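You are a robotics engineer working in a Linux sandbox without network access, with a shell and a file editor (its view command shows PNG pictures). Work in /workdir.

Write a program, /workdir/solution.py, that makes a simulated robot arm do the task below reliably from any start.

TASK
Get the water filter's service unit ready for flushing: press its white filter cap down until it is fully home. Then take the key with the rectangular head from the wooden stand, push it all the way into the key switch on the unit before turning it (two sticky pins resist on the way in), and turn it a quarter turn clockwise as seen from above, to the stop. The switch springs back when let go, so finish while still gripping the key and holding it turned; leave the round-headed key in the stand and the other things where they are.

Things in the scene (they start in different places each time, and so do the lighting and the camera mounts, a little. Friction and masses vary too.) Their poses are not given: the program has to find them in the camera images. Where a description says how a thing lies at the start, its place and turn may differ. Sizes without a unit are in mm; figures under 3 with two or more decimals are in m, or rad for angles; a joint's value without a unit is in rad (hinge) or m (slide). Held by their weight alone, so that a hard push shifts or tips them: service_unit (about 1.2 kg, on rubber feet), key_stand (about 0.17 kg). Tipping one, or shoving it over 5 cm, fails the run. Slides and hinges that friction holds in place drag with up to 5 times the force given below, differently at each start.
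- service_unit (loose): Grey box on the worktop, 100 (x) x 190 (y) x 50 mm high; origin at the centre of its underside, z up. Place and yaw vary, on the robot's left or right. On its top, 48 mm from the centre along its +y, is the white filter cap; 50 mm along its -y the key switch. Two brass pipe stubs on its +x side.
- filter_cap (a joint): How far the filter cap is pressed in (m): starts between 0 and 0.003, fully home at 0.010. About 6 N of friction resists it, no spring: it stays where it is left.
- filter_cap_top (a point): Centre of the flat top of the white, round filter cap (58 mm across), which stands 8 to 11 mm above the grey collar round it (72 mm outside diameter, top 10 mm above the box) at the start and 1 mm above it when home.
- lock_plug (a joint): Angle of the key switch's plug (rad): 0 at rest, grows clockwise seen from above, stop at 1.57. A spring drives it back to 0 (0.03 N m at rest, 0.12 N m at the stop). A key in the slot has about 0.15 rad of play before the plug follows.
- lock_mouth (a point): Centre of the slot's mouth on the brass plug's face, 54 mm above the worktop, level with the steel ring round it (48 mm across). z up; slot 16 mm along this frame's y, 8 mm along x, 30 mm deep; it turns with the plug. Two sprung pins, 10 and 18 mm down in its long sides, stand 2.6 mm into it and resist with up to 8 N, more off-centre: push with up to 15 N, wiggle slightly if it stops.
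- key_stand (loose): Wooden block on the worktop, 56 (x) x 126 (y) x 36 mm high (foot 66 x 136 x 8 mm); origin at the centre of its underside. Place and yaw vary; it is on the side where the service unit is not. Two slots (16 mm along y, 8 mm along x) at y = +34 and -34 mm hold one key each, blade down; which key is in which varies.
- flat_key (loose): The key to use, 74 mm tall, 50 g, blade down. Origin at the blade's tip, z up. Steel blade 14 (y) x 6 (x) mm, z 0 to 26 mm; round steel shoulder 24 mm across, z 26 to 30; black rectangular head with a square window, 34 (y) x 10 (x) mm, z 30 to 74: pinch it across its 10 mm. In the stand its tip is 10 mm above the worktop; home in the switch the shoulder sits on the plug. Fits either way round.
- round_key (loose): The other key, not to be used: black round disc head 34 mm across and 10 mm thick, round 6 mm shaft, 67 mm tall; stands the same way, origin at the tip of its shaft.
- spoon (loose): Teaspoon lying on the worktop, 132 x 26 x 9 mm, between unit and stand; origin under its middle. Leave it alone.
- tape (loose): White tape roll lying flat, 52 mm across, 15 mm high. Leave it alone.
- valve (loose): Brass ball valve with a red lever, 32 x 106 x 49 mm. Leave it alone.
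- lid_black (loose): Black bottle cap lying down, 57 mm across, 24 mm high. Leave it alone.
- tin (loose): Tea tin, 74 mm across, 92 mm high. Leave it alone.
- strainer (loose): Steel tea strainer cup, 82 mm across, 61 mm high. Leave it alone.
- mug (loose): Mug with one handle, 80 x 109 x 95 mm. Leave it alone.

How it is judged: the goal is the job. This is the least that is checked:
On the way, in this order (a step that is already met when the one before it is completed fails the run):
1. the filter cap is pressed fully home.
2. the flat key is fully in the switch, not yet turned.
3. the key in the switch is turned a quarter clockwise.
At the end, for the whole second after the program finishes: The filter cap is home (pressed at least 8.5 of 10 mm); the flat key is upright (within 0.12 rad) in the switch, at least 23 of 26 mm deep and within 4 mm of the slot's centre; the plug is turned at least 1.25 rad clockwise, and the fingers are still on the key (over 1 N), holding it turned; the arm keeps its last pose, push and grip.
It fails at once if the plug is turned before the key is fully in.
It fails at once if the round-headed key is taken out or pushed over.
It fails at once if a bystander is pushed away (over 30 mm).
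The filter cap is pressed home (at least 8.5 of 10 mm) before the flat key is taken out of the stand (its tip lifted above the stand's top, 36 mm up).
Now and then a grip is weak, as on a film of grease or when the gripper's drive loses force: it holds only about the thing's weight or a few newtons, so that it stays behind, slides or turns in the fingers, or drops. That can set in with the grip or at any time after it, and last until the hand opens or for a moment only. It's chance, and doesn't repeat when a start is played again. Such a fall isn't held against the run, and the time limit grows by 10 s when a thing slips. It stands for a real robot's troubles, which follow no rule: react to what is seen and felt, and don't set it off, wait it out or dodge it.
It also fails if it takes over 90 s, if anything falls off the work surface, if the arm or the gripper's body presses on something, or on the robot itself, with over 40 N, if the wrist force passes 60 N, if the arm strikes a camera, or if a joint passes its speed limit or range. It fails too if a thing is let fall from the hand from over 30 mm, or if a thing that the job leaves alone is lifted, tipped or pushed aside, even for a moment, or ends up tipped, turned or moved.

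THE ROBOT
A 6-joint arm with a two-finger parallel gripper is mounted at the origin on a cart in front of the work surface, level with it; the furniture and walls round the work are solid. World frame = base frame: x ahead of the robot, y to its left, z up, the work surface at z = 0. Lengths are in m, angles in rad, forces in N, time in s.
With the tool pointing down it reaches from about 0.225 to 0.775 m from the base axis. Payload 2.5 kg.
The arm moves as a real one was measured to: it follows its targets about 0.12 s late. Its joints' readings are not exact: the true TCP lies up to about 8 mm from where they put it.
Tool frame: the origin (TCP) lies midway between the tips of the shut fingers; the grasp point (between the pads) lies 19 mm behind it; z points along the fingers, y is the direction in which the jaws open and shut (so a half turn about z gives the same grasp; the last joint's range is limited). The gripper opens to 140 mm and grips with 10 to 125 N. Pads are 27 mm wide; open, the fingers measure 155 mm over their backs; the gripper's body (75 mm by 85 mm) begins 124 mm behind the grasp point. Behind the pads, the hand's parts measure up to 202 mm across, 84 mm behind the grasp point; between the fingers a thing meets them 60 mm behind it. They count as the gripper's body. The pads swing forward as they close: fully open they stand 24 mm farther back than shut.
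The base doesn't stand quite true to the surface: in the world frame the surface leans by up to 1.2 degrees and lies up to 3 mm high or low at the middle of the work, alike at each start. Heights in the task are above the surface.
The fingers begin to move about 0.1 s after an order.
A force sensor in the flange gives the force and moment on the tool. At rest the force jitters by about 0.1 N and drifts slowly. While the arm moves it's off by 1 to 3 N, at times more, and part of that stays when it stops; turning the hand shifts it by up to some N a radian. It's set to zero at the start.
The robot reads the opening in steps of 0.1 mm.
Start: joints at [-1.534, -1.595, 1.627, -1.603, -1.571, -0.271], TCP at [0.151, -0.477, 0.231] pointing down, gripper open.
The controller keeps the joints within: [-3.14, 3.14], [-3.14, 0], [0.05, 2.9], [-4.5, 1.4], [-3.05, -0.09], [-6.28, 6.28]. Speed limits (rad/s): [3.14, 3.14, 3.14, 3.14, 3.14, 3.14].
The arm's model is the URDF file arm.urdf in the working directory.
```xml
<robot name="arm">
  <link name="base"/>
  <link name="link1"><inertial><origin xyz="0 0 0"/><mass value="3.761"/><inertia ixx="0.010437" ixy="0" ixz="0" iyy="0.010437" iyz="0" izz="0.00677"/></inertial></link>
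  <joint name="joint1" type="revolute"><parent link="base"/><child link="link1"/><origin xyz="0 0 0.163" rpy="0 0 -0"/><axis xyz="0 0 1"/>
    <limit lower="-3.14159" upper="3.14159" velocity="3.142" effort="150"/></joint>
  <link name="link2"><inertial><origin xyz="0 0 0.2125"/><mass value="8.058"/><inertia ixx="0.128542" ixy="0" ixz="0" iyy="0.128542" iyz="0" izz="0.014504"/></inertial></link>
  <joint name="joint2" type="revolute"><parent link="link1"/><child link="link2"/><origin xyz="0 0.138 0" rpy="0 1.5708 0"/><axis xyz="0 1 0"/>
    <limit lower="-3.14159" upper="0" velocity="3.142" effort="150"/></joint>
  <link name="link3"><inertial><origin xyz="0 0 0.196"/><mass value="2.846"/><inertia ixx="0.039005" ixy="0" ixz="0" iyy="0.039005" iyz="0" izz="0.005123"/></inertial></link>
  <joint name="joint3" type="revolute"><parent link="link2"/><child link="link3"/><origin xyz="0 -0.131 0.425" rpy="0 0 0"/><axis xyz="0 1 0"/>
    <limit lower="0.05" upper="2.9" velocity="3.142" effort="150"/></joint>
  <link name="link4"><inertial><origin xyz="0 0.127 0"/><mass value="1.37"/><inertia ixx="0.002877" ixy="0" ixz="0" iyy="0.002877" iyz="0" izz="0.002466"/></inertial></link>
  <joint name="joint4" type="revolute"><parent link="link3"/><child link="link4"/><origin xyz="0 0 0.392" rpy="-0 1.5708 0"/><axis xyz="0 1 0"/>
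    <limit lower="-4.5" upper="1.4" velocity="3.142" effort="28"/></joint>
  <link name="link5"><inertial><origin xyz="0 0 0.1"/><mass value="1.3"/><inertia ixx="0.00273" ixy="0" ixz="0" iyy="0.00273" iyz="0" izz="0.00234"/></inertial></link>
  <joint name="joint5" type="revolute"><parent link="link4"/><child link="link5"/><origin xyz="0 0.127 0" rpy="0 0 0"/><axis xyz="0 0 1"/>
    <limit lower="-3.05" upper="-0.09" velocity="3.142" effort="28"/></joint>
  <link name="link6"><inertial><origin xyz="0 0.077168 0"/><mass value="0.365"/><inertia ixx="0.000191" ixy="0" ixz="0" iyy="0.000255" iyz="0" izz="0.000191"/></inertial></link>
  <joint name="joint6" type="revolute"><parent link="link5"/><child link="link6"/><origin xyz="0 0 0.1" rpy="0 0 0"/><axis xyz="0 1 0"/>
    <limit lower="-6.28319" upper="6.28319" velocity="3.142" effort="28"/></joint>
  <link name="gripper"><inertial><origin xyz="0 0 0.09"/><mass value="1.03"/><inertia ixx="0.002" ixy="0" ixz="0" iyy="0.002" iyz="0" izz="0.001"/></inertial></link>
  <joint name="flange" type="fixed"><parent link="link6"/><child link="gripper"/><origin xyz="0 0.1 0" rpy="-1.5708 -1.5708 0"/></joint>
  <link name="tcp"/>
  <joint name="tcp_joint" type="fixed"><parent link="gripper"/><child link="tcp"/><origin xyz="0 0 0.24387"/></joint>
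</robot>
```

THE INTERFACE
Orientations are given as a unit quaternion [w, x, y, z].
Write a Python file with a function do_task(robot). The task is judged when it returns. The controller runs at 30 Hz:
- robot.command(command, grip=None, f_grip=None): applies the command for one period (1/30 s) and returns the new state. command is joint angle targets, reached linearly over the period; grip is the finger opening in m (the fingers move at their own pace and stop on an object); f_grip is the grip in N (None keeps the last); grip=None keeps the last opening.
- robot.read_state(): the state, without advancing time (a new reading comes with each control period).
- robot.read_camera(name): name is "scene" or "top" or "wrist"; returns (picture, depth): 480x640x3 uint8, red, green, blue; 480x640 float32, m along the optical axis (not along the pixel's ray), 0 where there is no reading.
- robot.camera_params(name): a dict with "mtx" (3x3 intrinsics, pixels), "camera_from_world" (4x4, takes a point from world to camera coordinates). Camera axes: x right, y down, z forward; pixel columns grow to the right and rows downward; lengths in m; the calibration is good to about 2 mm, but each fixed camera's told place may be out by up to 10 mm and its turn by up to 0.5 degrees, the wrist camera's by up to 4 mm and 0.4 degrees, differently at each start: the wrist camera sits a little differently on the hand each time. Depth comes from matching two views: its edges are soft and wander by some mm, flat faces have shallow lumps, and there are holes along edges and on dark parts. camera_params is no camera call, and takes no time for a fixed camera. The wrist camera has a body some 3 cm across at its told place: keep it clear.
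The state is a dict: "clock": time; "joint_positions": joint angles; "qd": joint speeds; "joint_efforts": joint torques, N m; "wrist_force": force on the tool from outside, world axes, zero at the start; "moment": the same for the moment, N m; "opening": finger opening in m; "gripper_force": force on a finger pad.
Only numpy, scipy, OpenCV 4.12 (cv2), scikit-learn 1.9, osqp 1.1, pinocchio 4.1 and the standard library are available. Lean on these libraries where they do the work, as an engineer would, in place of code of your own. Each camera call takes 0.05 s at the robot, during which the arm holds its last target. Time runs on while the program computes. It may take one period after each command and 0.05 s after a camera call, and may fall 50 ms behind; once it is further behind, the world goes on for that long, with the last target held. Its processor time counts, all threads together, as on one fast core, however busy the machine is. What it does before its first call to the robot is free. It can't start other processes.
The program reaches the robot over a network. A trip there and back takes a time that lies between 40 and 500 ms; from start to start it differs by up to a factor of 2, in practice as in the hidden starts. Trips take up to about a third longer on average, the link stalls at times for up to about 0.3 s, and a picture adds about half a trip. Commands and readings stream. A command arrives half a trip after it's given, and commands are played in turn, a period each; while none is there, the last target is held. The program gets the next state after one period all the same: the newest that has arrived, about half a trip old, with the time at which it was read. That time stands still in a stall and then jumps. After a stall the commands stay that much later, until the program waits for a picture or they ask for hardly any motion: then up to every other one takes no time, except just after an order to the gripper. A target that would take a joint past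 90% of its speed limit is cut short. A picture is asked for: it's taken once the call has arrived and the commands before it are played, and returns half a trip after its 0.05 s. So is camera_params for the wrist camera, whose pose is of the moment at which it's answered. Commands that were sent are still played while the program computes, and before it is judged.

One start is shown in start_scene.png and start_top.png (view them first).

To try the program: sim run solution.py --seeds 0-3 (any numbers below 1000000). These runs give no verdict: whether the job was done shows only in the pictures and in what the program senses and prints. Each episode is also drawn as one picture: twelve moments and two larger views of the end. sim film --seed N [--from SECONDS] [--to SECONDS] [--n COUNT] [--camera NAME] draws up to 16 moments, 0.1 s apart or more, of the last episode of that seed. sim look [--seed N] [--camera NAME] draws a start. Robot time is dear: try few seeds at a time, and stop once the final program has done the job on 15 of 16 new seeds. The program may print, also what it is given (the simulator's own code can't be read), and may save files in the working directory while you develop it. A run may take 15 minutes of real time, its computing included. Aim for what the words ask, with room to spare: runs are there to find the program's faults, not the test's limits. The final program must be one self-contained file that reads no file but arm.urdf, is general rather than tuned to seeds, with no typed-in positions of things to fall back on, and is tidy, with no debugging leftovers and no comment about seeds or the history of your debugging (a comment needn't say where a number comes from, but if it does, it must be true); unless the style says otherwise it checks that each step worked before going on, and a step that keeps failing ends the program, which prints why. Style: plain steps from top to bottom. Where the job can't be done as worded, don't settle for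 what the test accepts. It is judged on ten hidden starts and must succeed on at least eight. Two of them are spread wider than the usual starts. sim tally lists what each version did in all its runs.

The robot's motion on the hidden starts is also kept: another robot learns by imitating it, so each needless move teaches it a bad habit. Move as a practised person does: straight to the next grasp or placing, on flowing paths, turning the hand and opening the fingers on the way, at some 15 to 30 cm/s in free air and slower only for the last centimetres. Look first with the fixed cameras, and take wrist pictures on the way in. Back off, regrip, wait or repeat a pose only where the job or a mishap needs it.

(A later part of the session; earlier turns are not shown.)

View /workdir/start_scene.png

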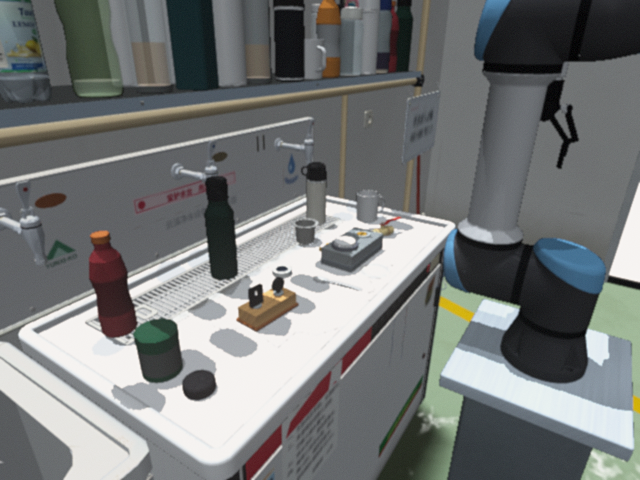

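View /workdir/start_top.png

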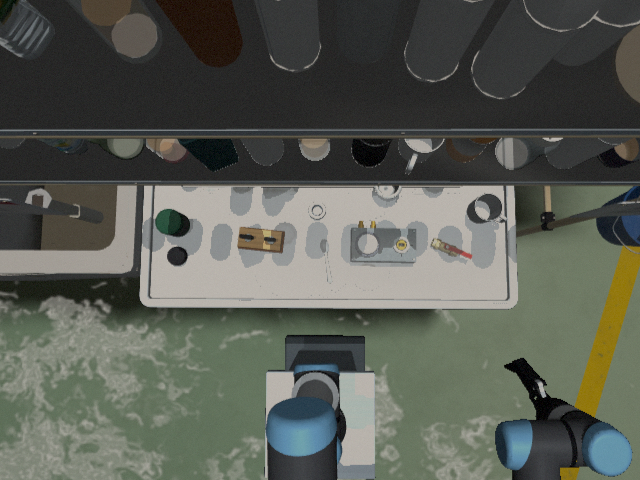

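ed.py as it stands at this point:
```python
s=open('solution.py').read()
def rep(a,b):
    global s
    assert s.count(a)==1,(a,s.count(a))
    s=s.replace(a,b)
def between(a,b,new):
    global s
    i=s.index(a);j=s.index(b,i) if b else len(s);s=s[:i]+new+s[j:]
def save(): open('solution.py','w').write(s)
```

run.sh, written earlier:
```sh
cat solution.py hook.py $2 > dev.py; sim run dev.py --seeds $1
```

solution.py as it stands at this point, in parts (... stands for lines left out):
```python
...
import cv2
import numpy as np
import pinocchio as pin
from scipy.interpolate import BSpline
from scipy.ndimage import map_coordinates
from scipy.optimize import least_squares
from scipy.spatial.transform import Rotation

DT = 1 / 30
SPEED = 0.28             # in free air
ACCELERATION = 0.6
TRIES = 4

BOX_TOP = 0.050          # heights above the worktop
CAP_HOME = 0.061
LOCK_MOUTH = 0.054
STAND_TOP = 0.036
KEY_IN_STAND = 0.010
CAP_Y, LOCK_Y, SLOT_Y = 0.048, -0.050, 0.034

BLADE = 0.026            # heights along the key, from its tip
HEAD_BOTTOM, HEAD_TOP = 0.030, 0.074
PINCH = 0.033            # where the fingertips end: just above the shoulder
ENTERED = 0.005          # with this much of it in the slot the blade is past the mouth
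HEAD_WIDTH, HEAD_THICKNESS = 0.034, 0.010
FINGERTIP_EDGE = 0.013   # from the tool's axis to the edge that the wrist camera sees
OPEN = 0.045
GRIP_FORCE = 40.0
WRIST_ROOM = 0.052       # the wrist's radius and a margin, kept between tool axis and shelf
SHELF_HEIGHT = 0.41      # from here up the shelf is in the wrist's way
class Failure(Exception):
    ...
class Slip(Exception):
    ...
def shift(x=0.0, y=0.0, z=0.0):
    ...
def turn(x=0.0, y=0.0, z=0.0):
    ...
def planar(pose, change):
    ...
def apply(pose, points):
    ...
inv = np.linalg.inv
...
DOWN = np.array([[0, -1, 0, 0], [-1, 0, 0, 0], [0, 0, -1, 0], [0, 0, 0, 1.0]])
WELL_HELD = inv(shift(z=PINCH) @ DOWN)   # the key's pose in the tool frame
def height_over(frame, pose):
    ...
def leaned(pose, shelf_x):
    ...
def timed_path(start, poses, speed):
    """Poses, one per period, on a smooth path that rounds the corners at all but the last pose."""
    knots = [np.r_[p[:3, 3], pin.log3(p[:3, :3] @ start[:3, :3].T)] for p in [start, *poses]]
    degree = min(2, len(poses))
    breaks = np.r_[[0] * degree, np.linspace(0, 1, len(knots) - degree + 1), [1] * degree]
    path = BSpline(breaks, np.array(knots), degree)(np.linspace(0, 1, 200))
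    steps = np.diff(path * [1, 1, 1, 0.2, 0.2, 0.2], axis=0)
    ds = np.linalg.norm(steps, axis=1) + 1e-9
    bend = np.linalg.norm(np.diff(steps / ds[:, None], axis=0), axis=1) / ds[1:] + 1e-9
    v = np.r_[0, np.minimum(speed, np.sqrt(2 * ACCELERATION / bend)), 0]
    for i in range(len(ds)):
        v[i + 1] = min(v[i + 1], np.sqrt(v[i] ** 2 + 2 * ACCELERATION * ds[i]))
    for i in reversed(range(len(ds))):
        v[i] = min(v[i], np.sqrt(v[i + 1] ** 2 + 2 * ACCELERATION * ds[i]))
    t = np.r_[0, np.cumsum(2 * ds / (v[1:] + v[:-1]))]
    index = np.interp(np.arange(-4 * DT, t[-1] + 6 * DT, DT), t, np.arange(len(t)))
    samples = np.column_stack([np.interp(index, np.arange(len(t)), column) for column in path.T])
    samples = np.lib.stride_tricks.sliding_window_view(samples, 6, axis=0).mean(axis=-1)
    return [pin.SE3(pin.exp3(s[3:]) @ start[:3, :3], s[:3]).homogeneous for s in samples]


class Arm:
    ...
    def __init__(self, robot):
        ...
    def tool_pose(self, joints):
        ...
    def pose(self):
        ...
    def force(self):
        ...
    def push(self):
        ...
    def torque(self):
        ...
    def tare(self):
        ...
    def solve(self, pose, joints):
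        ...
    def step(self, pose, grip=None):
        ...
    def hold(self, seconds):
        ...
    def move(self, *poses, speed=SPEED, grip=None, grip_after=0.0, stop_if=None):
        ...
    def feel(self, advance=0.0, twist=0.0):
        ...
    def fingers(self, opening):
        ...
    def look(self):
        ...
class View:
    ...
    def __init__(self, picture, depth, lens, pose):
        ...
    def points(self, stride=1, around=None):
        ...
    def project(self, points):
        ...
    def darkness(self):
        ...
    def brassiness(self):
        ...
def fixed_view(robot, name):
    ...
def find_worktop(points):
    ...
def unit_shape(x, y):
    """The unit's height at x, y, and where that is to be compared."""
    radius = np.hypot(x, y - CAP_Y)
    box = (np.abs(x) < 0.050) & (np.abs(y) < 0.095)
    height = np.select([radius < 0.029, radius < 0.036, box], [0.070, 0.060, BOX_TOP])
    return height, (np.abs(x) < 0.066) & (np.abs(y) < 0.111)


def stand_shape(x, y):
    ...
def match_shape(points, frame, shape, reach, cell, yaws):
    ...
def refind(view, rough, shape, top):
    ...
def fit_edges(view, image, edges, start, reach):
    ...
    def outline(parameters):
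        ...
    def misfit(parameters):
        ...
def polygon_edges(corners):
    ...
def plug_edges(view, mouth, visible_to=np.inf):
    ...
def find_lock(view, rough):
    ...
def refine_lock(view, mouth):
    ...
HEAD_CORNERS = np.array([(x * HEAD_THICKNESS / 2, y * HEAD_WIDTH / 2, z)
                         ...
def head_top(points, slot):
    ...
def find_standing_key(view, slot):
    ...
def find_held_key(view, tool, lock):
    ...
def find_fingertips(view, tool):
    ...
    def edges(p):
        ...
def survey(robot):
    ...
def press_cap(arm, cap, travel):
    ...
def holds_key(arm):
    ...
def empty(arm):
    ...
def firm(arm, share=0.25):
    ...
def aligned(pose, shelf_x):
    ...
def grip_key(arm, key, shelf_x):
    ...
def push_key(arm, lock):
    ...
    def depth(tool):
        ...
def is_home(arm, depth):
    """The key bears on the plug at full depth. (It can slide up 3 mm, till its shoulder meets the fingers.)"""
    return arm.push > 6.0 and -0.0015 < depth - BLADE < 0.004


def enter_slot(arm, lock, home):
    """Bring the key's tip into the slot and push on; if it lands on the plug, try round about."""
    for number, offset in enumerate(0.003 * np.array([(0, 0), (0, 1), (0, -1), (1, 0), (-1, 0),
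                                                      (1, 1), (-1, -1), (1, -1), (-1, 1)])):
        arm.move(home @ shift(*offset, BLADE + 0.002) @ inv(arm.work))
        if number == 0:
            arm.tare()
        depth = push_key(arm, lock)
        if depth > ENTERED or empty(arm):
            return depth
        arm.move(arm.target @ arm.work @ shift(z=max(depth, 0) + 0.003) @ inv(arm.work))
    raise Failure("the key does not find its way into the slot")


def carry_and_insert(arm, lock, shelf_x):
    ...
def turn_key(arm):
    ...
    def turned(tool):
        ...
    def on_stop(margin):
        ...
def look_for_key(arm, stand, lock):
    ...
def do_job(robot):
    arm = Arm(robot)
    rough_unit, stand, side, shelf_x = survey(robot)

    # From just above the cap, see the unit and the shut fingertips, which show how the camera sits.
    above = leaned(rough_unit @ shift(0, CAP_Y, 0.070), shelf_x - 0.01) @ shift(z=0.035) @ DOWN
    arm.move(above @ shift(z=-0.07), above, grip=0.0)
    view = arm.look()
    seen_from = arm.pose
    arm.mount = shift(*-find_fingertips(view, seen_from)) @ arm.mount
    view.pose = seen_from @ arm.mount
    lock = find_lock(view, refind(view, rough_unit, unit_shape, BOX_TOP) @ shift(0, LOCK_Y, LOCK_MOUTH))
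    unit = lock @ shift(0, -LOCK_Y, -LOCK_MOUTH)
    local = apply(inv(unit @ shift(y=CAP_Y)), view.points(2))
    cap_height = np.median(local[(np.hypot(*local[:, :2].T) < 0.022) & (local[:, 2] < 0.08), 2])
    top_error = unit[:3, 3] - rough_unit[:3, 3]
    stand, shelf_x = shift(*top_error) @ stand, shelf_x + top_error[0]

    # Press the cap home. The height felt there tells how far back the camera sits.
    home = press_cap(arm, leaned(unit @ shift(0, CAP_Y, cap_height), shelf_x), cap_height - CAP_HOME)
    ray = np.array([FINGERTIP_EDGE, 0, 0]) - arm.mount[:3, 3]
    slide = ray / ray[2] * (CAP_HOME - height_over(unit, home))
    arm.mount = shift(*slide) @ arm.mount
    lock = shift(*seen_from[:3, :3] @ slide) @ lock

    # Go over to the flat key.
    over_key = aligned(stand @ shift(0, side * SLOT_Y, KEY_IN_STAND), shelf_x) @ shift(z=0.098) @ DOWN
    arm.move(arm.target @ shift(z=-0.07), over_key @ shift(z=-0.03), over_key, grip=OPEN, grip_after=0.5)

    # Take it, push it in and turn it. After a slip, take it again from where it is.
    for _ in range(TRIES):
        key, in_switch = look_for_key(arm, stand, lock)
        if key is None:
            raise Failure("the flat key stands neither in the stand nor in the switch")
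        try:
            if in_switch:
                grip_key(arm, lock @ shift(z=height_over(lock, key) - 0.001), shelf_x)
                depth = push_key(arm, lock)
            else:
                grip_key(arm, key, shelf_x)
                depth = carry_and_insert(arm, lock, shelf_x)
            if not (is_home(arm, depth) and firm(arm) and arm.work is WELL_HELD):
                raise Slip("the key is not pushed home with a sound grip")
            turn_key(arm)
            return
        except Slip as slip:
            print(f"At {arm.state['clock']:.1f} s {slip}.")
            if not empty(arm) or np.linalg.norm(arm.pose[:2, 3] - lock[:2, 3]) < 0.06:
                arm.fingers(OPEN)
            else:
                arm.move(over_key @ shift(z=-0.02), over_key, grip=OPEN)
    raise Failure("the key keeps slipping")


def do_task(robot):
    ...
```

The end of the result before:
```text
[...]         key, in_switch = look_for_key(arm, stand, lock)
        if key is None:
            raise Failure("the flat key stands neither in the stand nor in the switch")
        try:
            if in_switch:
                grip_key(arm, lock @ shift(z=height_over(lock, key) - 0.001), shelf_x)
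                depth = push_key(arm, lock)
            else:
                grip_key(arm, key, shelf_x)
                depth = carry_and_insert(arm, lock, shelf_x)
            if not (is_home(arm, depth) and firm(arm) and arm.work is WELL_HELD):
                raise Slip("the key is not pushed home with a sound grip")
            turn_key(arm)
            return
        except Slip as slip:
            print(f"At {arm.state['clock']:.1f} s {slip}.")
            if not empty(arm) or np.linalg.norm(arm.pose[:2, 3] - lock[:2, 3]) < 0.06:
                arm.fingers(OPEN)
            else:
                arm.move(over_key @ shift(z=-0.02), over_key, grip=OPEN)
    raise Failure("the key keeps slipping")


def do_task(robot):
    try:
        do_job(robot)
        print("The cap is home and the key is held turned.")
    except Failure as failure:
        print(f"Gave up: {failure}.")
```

```bash
cd /workdir; python - <<'E'
from ed import *
s0=None
rep("    knots = [","    controls = [");rep("len(knots) - degree","len(controls) - degree");rep("np.array(knots)","np.array(controls)")
rep("CAP_HOME = 0.061\n","CAP_RAISED, CAP_HOME = 0.070, 0.061\n")
rep("[0.070, 0.060, BOX_TOP]","[CAP_RAISED, 0.060, BOX_TOP]");rep("shift(0, CAP_Y, 0.070)","shift(0, CAP_Y, CAP_RAISED)")
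rep('''            if in_switch:
''','''            if in_switch:   # the pins tilt a loose key, so go by the slot's axis and the key's height
''')
rep('''    """The key bears on the plug at full depth. (It can slide up 3 mm, till its shoulder meets the fingers.)"""''',
'''    """The key bears on the plug at full depth. It may have slid up till its shoulder met the fingers."""''')
rep('''    """Bring the key's tip into the slot and push on; if it lands on the plug, try round about."""''','''    """Push the key towards its home pose; if it lands on the plug, try round about. Returns its depth."""''')
save()
E
sim run solution.py --seeds 100-107 | grep -v printed
```

```text
seed 100: ran (22.91 s, 0.28 s of it while the program computed)
  peaks (forces smoothed over 0.04 s; joint_speed as a share of its limit): {'wrist_N': 25.29, 'joint_speed': 0.35}
    The cap is home and the key is held turned.
seed 101: ran (25.63 s, 0.24 s of it while the program computed)
  peaks (forces smoothed over 0.04 s; joint_speed as a share of its limit): {'wrist_N': 27.06, 'joint_speed': 0.35}
    The cap is home and the key is held turned.
seed 102: ran (29.24 s, 0.33 s of it while the program computed)
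  peaks (forces smoothed over 0.04 s; joint_speed as a share of its limit): {'wrist_N': 29.42, 'joint_speed': 0.35}
    At 12.5 s the key has left the fingers.
    The cap is home and the key is held turned.
seed 103: ran (23.19 s, 0.21 s of it while the program computed)
  peaks (forces smoothed over 0.04 s; joint_speed as a share of its limit): {'wrist_N': 32.69, 'joint_speed': 0.35}
    The cap is home and the key is held turned.
seed 104: ran (25.98 s, 0.22 s of it while the program computed)
  peaks (forces smoothed over 0.04 s; joint_speed as a share of its limit): {'wrist_N': 25.24, 'joint_speed': 0.35}
    At 11.0 s the key has left the fingers.
    The cap is home and the key is held turned.
seed 105: ran (23.46 s, 0.26 s of it while the program computed)
  peaks (forces smoothed over 0.04 s; joint_speed as a share of its limit): {'wrist_N': 30.2, 'joint_speed': 0.35}
    The cap is home and the key is held turned.
seed 106: ran (26.38 s, 0.27 s of it while the program computed)
  peaks (forces smoothed over 0.04 s; joint_speed as a share of its limit): {'wrist_N': 22.85, 'joint_speed': 0.35}
    At 19.7 s the key is not pushed home with a sound grip.
    The cap is home and the key is held turned.
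seed 107: ran (22.45 s, 0.33 s of it while the program computed)
  peaks (forces smoothed over 0.04 s; joint_speed as a share of its limit): {'wrist_N': 30.45, 'joint_speed': 0.35}
    The cap is home and the key is held turned.
seed 100 drawn, picture: /workdir/pics/film_40_100.png
seed 101 drawn, picture: /workdir/pics/film_40_101.png
seed 102 drawn, picture: /workdir/pics/film_40_102.png
seed 103 drawn, picture: /workdir/pics/film_40_103.png
seed 104 drawn, picture: /workdir/pics/film_40_104.png
seed 105 drawn, picture: /workdir/pics/film_40_105.png
seed 106 drawn, picture: /workdir/pics/film_40_106.png
seed 107 drawn, picture: /workdir/pics/film_40_107.png
8 run
```

```bash
cd /workdir; sim run solution.py --seeds 108-115 | grep -v "printed\|drawn"; python - <<'E'
import cv2,glob,numpy as np
for k,r in enumerate((range(100,108),range(108,116))):
    o=[]
    for s in r:
        im=cv2.imread(glob.glob(f'/workdir/pics/film_*_{s}.png')[0]);t=np.hstack([im[775:1025,170:520],im[825:1000,720:1090].repeat(1,0)[:250] if 0 else cv2.resize(im[830:1000,715:1095],(560,250))]);cv2.putText(t,str(s),(5,20),0,.7,(0,0,255),2);o.append(t)
    cv2.imwrite(f'/workdir/pics/end{k}.png',np.vstack([np.hstack(o[i:i+2]) for i in range(0,8,2)]))
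E
sim film --seed 102 --from 10.5 --to 16 --n 12 --camera wrist
```

View /workdir/pics/end0.png

View /workdir/pics/end1.png

```text
seed 108: ran (29.66 s, 0.24 s of it while the program computed)
  peaks (forces smoothed over 0.04 s; joint_speed as a share of its limit): {'wrist_N': 30.08, 'joint_speed': 0.35}
    At 22.6 s the key is not pushed home with a sound grip.
    The cap is home and the key is held turned.
seed 109: ran (24.9 s, 0.16 s of it while the program computed)
  peaks (forces smoothed over 0.04 s; joint_speed as a share of its limit): {'wrist_N': 31.28, 'joint_speed': 0.35}
    The cap is home and the key is held turned.
seed 110: ran (24.24 s, 0.28 s of it while the program computed)
  peaks (forces smoothed over 0.04 s; joint_speed as a share of its limit): {'wrist_N': 27.02, 'joint_speed': 0.35}
    The cap is home and the key is held turned.
seed 111: ran (28.11 s, 0.47 s of it while the program computed)
  peaks (forces smoothed over 0.04 s; joint_speed as a share of its limit): {'wrist_N': 28.5, 'joint_speed': 0.35}
    The cap is home and the key is held turned.
seed 112: ran (23.42 s, 0.2 s of it while the program computed)
  peaks (forces smoothed over 0.04 s; joint_speed as a share of its limit): {'wrist_N': 26.05, 'joint_speed': 0.35}
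    The cap is home and the key is held turned.
seed 113: ran (23.56 s, 0.32 s of it while the program computed)
  peaks (forces smoothed over 0.04 s; joint_speed as a share of its limit): {'wrist_N': 27.51, 'joint_speed': 0.35}
    The cap is home and the key is held turned.
seed 114: ran (25.09 s, 0.23 s of it while the program computed)
  peaks (forces smoothed over 0.04 s; joint_speed as a share of its limit): {'wrist_N': 30.13, 'joint_speed': 0.35}
    The cap is home and the key is held turned.
seed 115: ran (22.68 s, 0.34 s of it while the program computed)
  peaks (forces smoothed over 0.04 s; joint_speed as a share of its limit): {'wrist_N': 29.2, 'joint_speed': 0.35}
    The cap is home and the key is held turned.
8 run
picture: /workdir/pics/part_2_102.png
```

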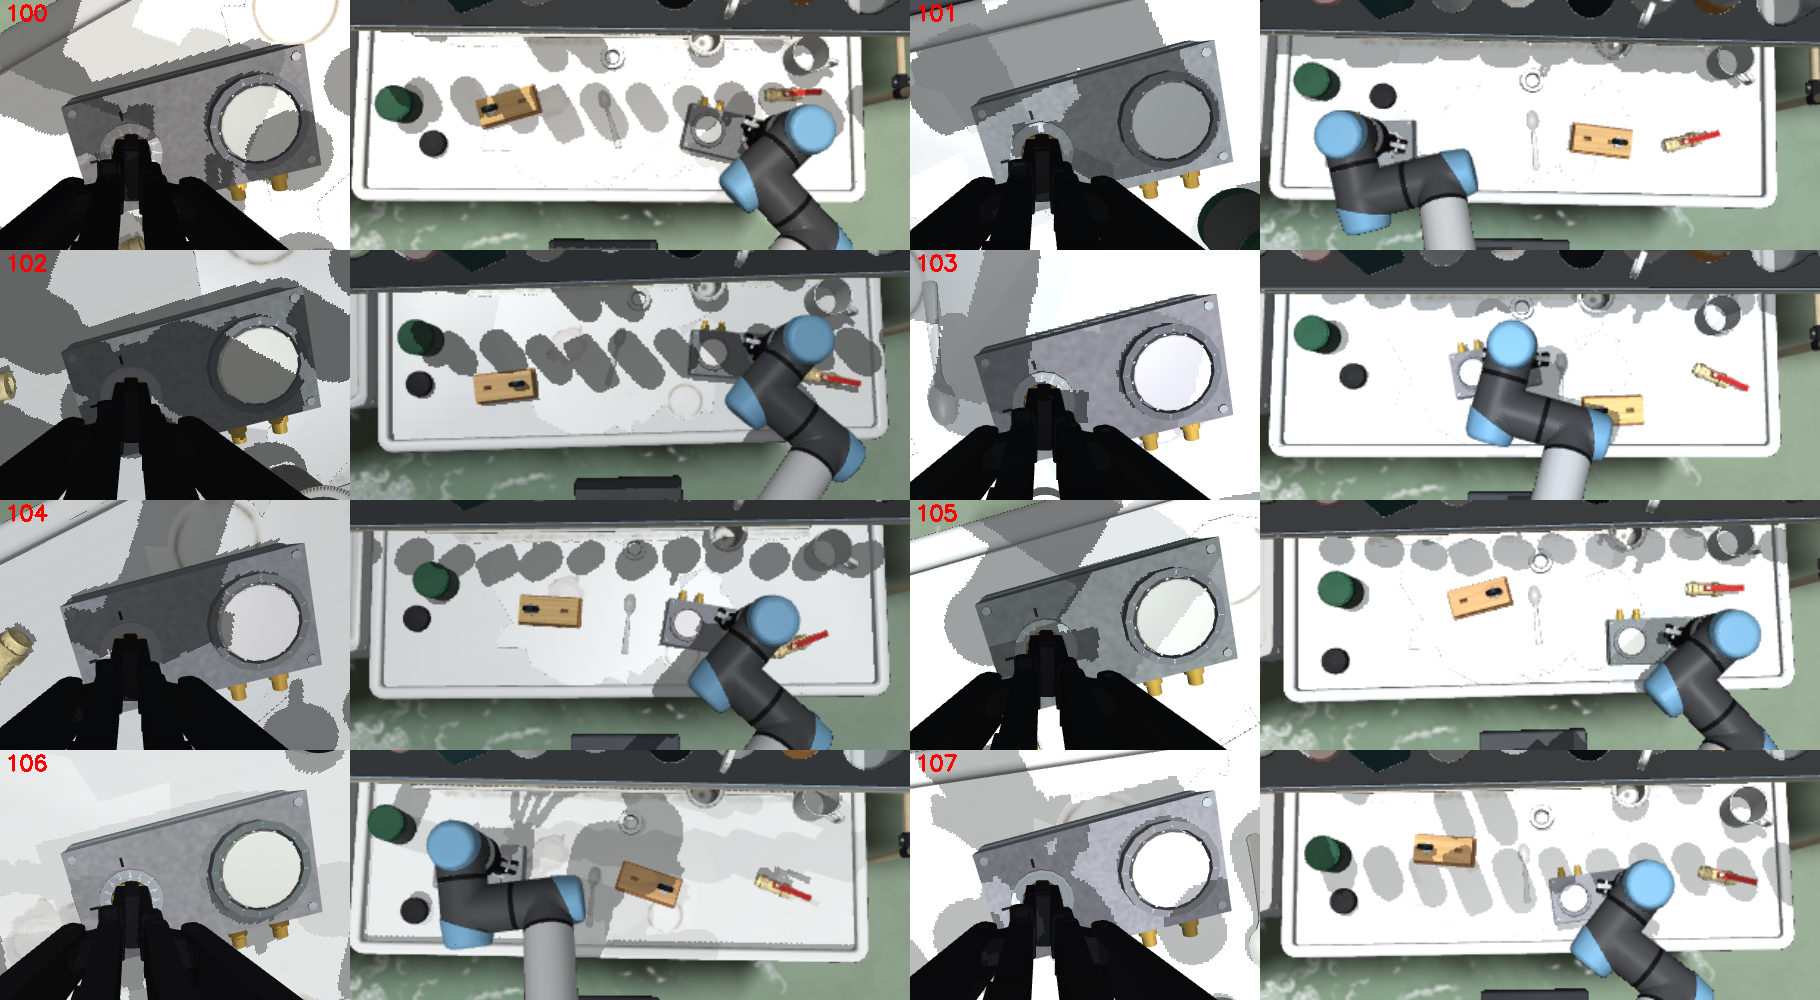

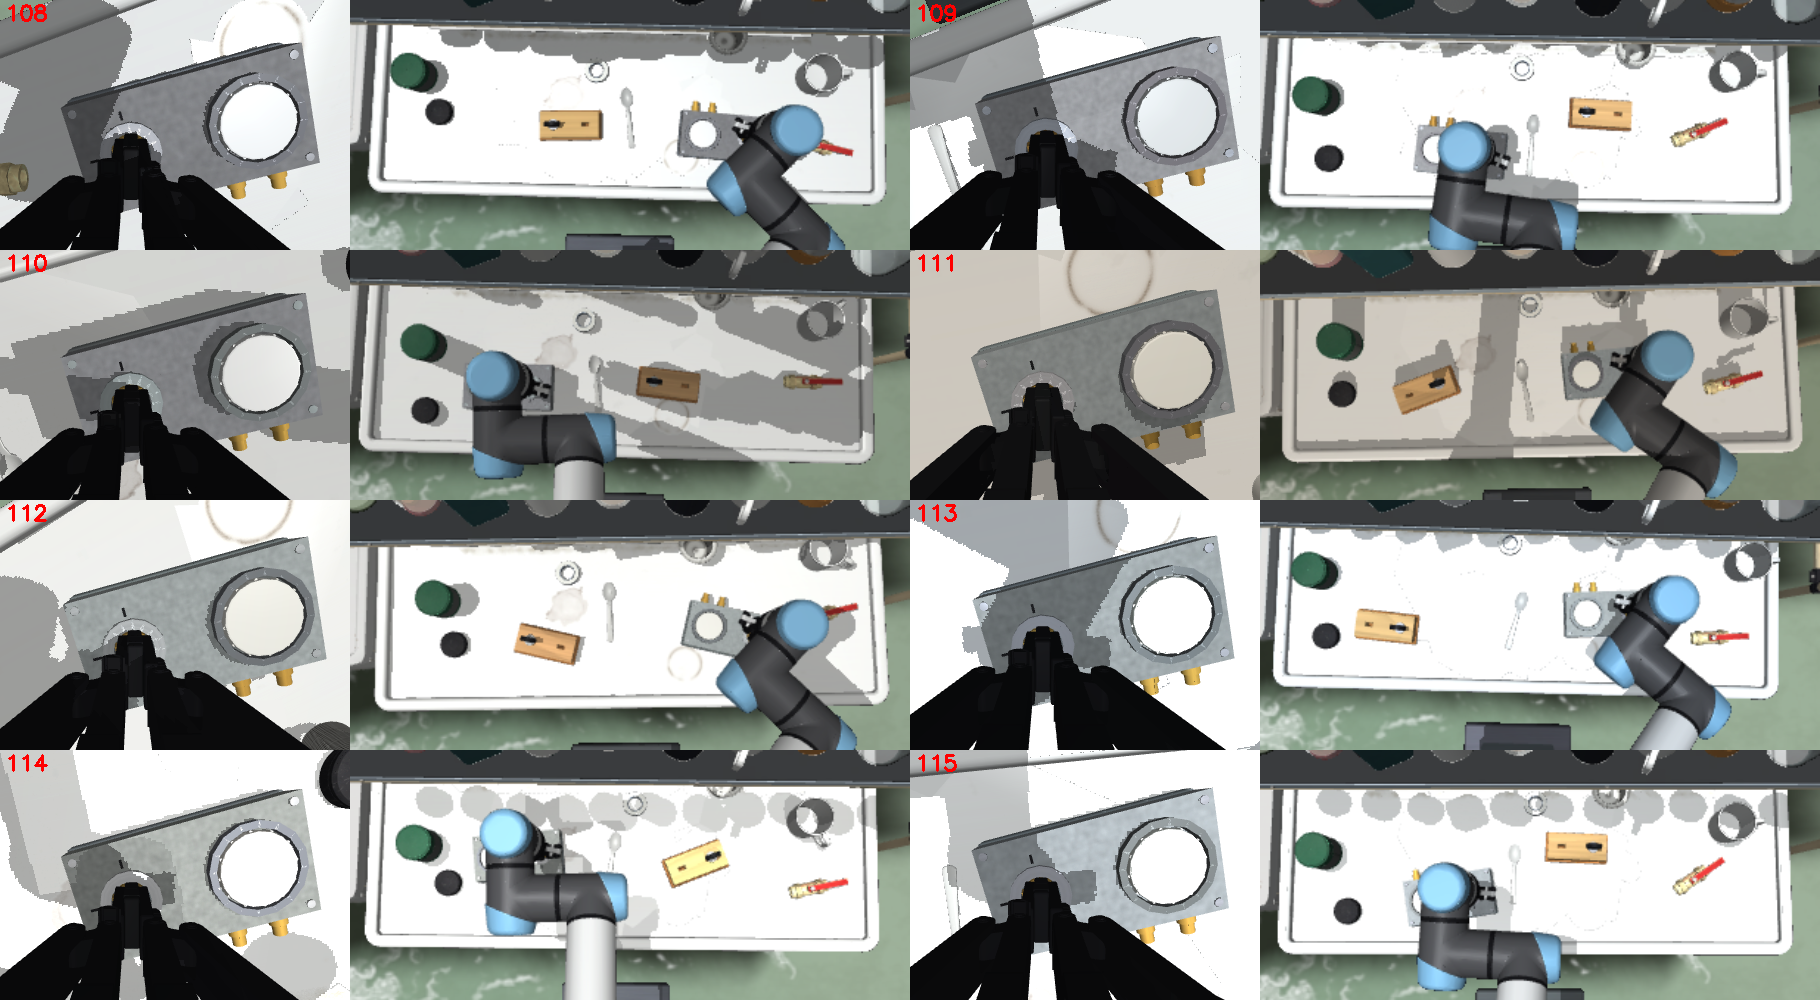

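View /workdir/pics/part_2_102.png

```bash
cd /workdir; sim tally; mkdir -p dev_files; mv base.py ed.py exp?.py grab.py hook.py inj?.py lg.py t?.py v*.py dev.py run.sh solution_dev.txt data dev_files/; rm -rf __pycache__; grep -n "DEV\|seed\|ERR" solution.py; ls; sim film --seed 108 --from 17 --to 25 --n 12 --camera wrist
```

View /workdir/pics/part_3_108.png

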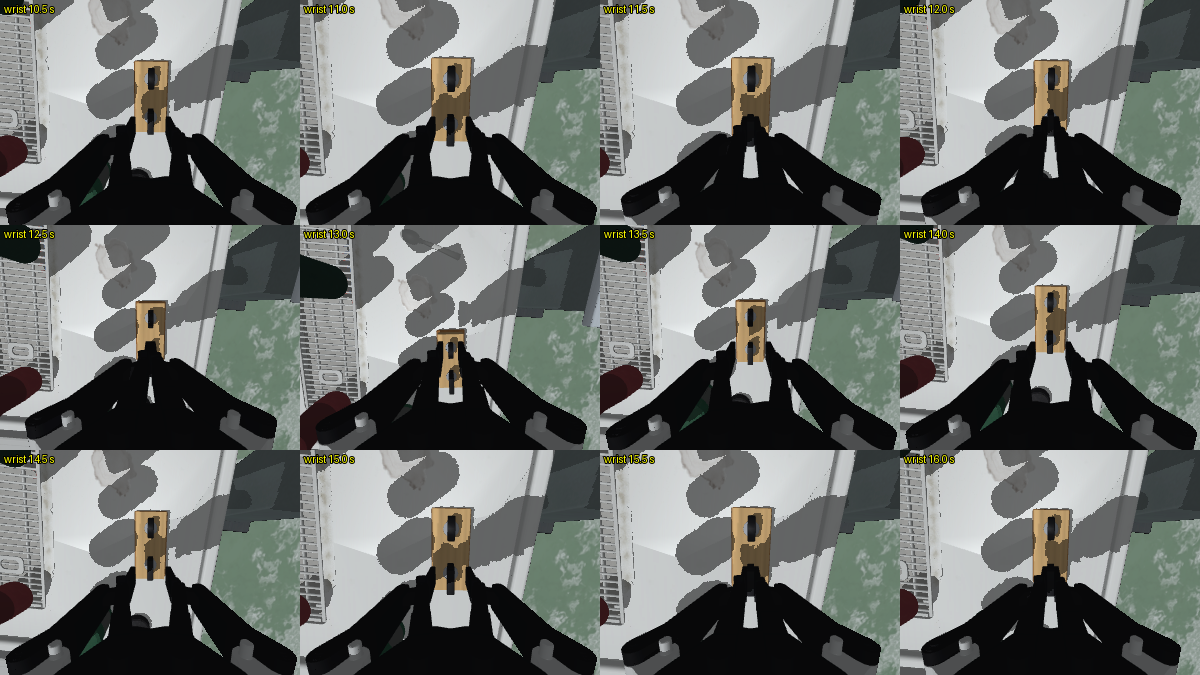

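```text
versions 1-1: 2 runs
version 2, exp1.py: 3 runs, on seeds 0-2; peak wrist force 56 N, highest fall 0 mm, largest shift of a thing to be left alone 0 mm
version 3, exp2.py: 1 runs, on seeds 0; peak wrist force 1 N, highest fall 0 mm, largest shift of a thing to be left alone 0 mm
version 4, exp3.py: 2 runs, on seeds 3,7; peak wrist force 34 N, highest fall 0 mm, largest shift of a thing to be left alone 0 mm
version 5, dev.py: 3 runs, on seeds 0-2; peak wrist force 31 N, highest fall 0 mm, largest shift of a thing to be left alone 0 mm
version 6, dev.py: 8 runs, on seeds 14-21; peak wrist force 38 N, highest fall 0 mm, largest shift of a thing to be left alone 0 mm
version 7, dev.py: 8 runs, on seeds 22-29; peak wrist force 35 N, highest fall 0 mm, largest shift of a thing to be left alone 0 mm
version 8, dev.py: 1 runs, on seeds 31; peak wrist force 23 N, highest fall 0 mm, largest shift of a thing to be left alone 0 mm
version 9, dev.py: 1 runs, on seeds 32; peak wrist force 35 N, highest fall 0 mm, largest shift of a thing to be left alone 0 mm
version 10, dev.py: 1 runs, on seeds 54; peak wrist force 22 N, highest fall 0 mm, largest shift of a thing to be left alone 1 mm
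version 11, dev.py: 1 runs, on seeds 33; peak wrist force 33 N, highest fall 0 mm, largest shift of a thing to be left alone 0 mm
version 12, dev.py: 1 runs, on seeds 34; peak wrist force 33 N, highest fall 0 mm, largest shift of a thing to be left alone 0 mm
version 13, solution.py as it stands: 16 runs, on seeds 100-115; peak wrist force 33 N, highest fall 0 mm, largest shift of a thing to be left alone 0 mm
arm.urdf
dev_files
pics
solution.py
start_scene.png
start_top.png
picture: /workdir/pics/part_3_108.png
```

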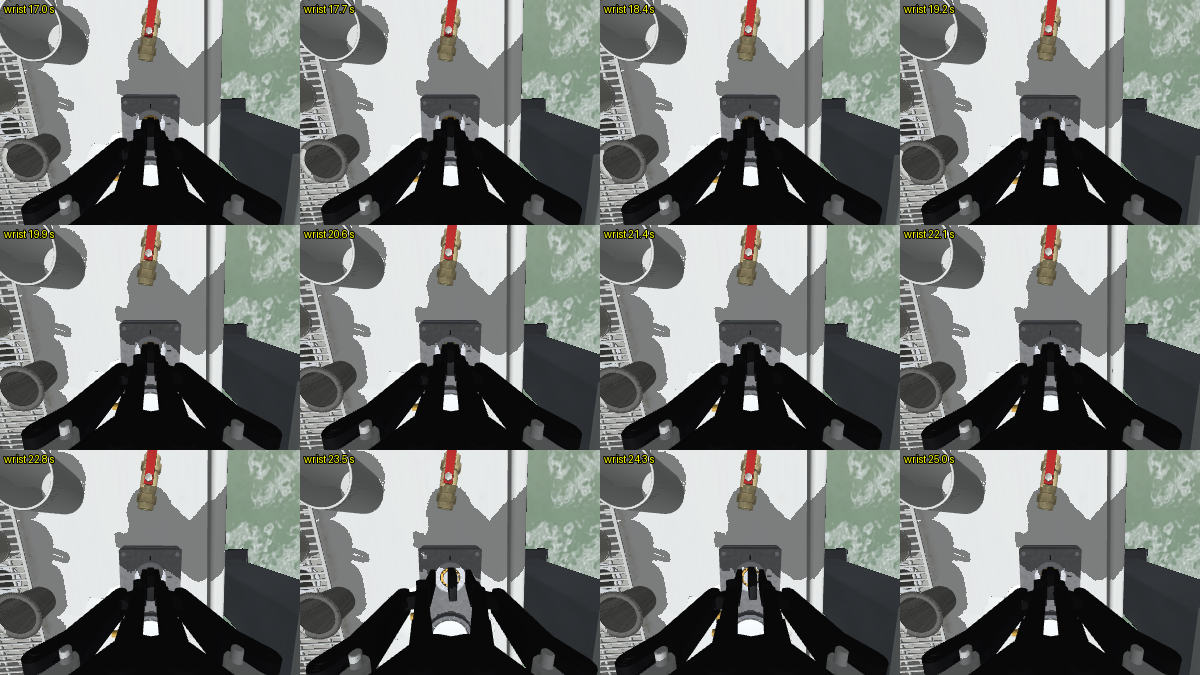

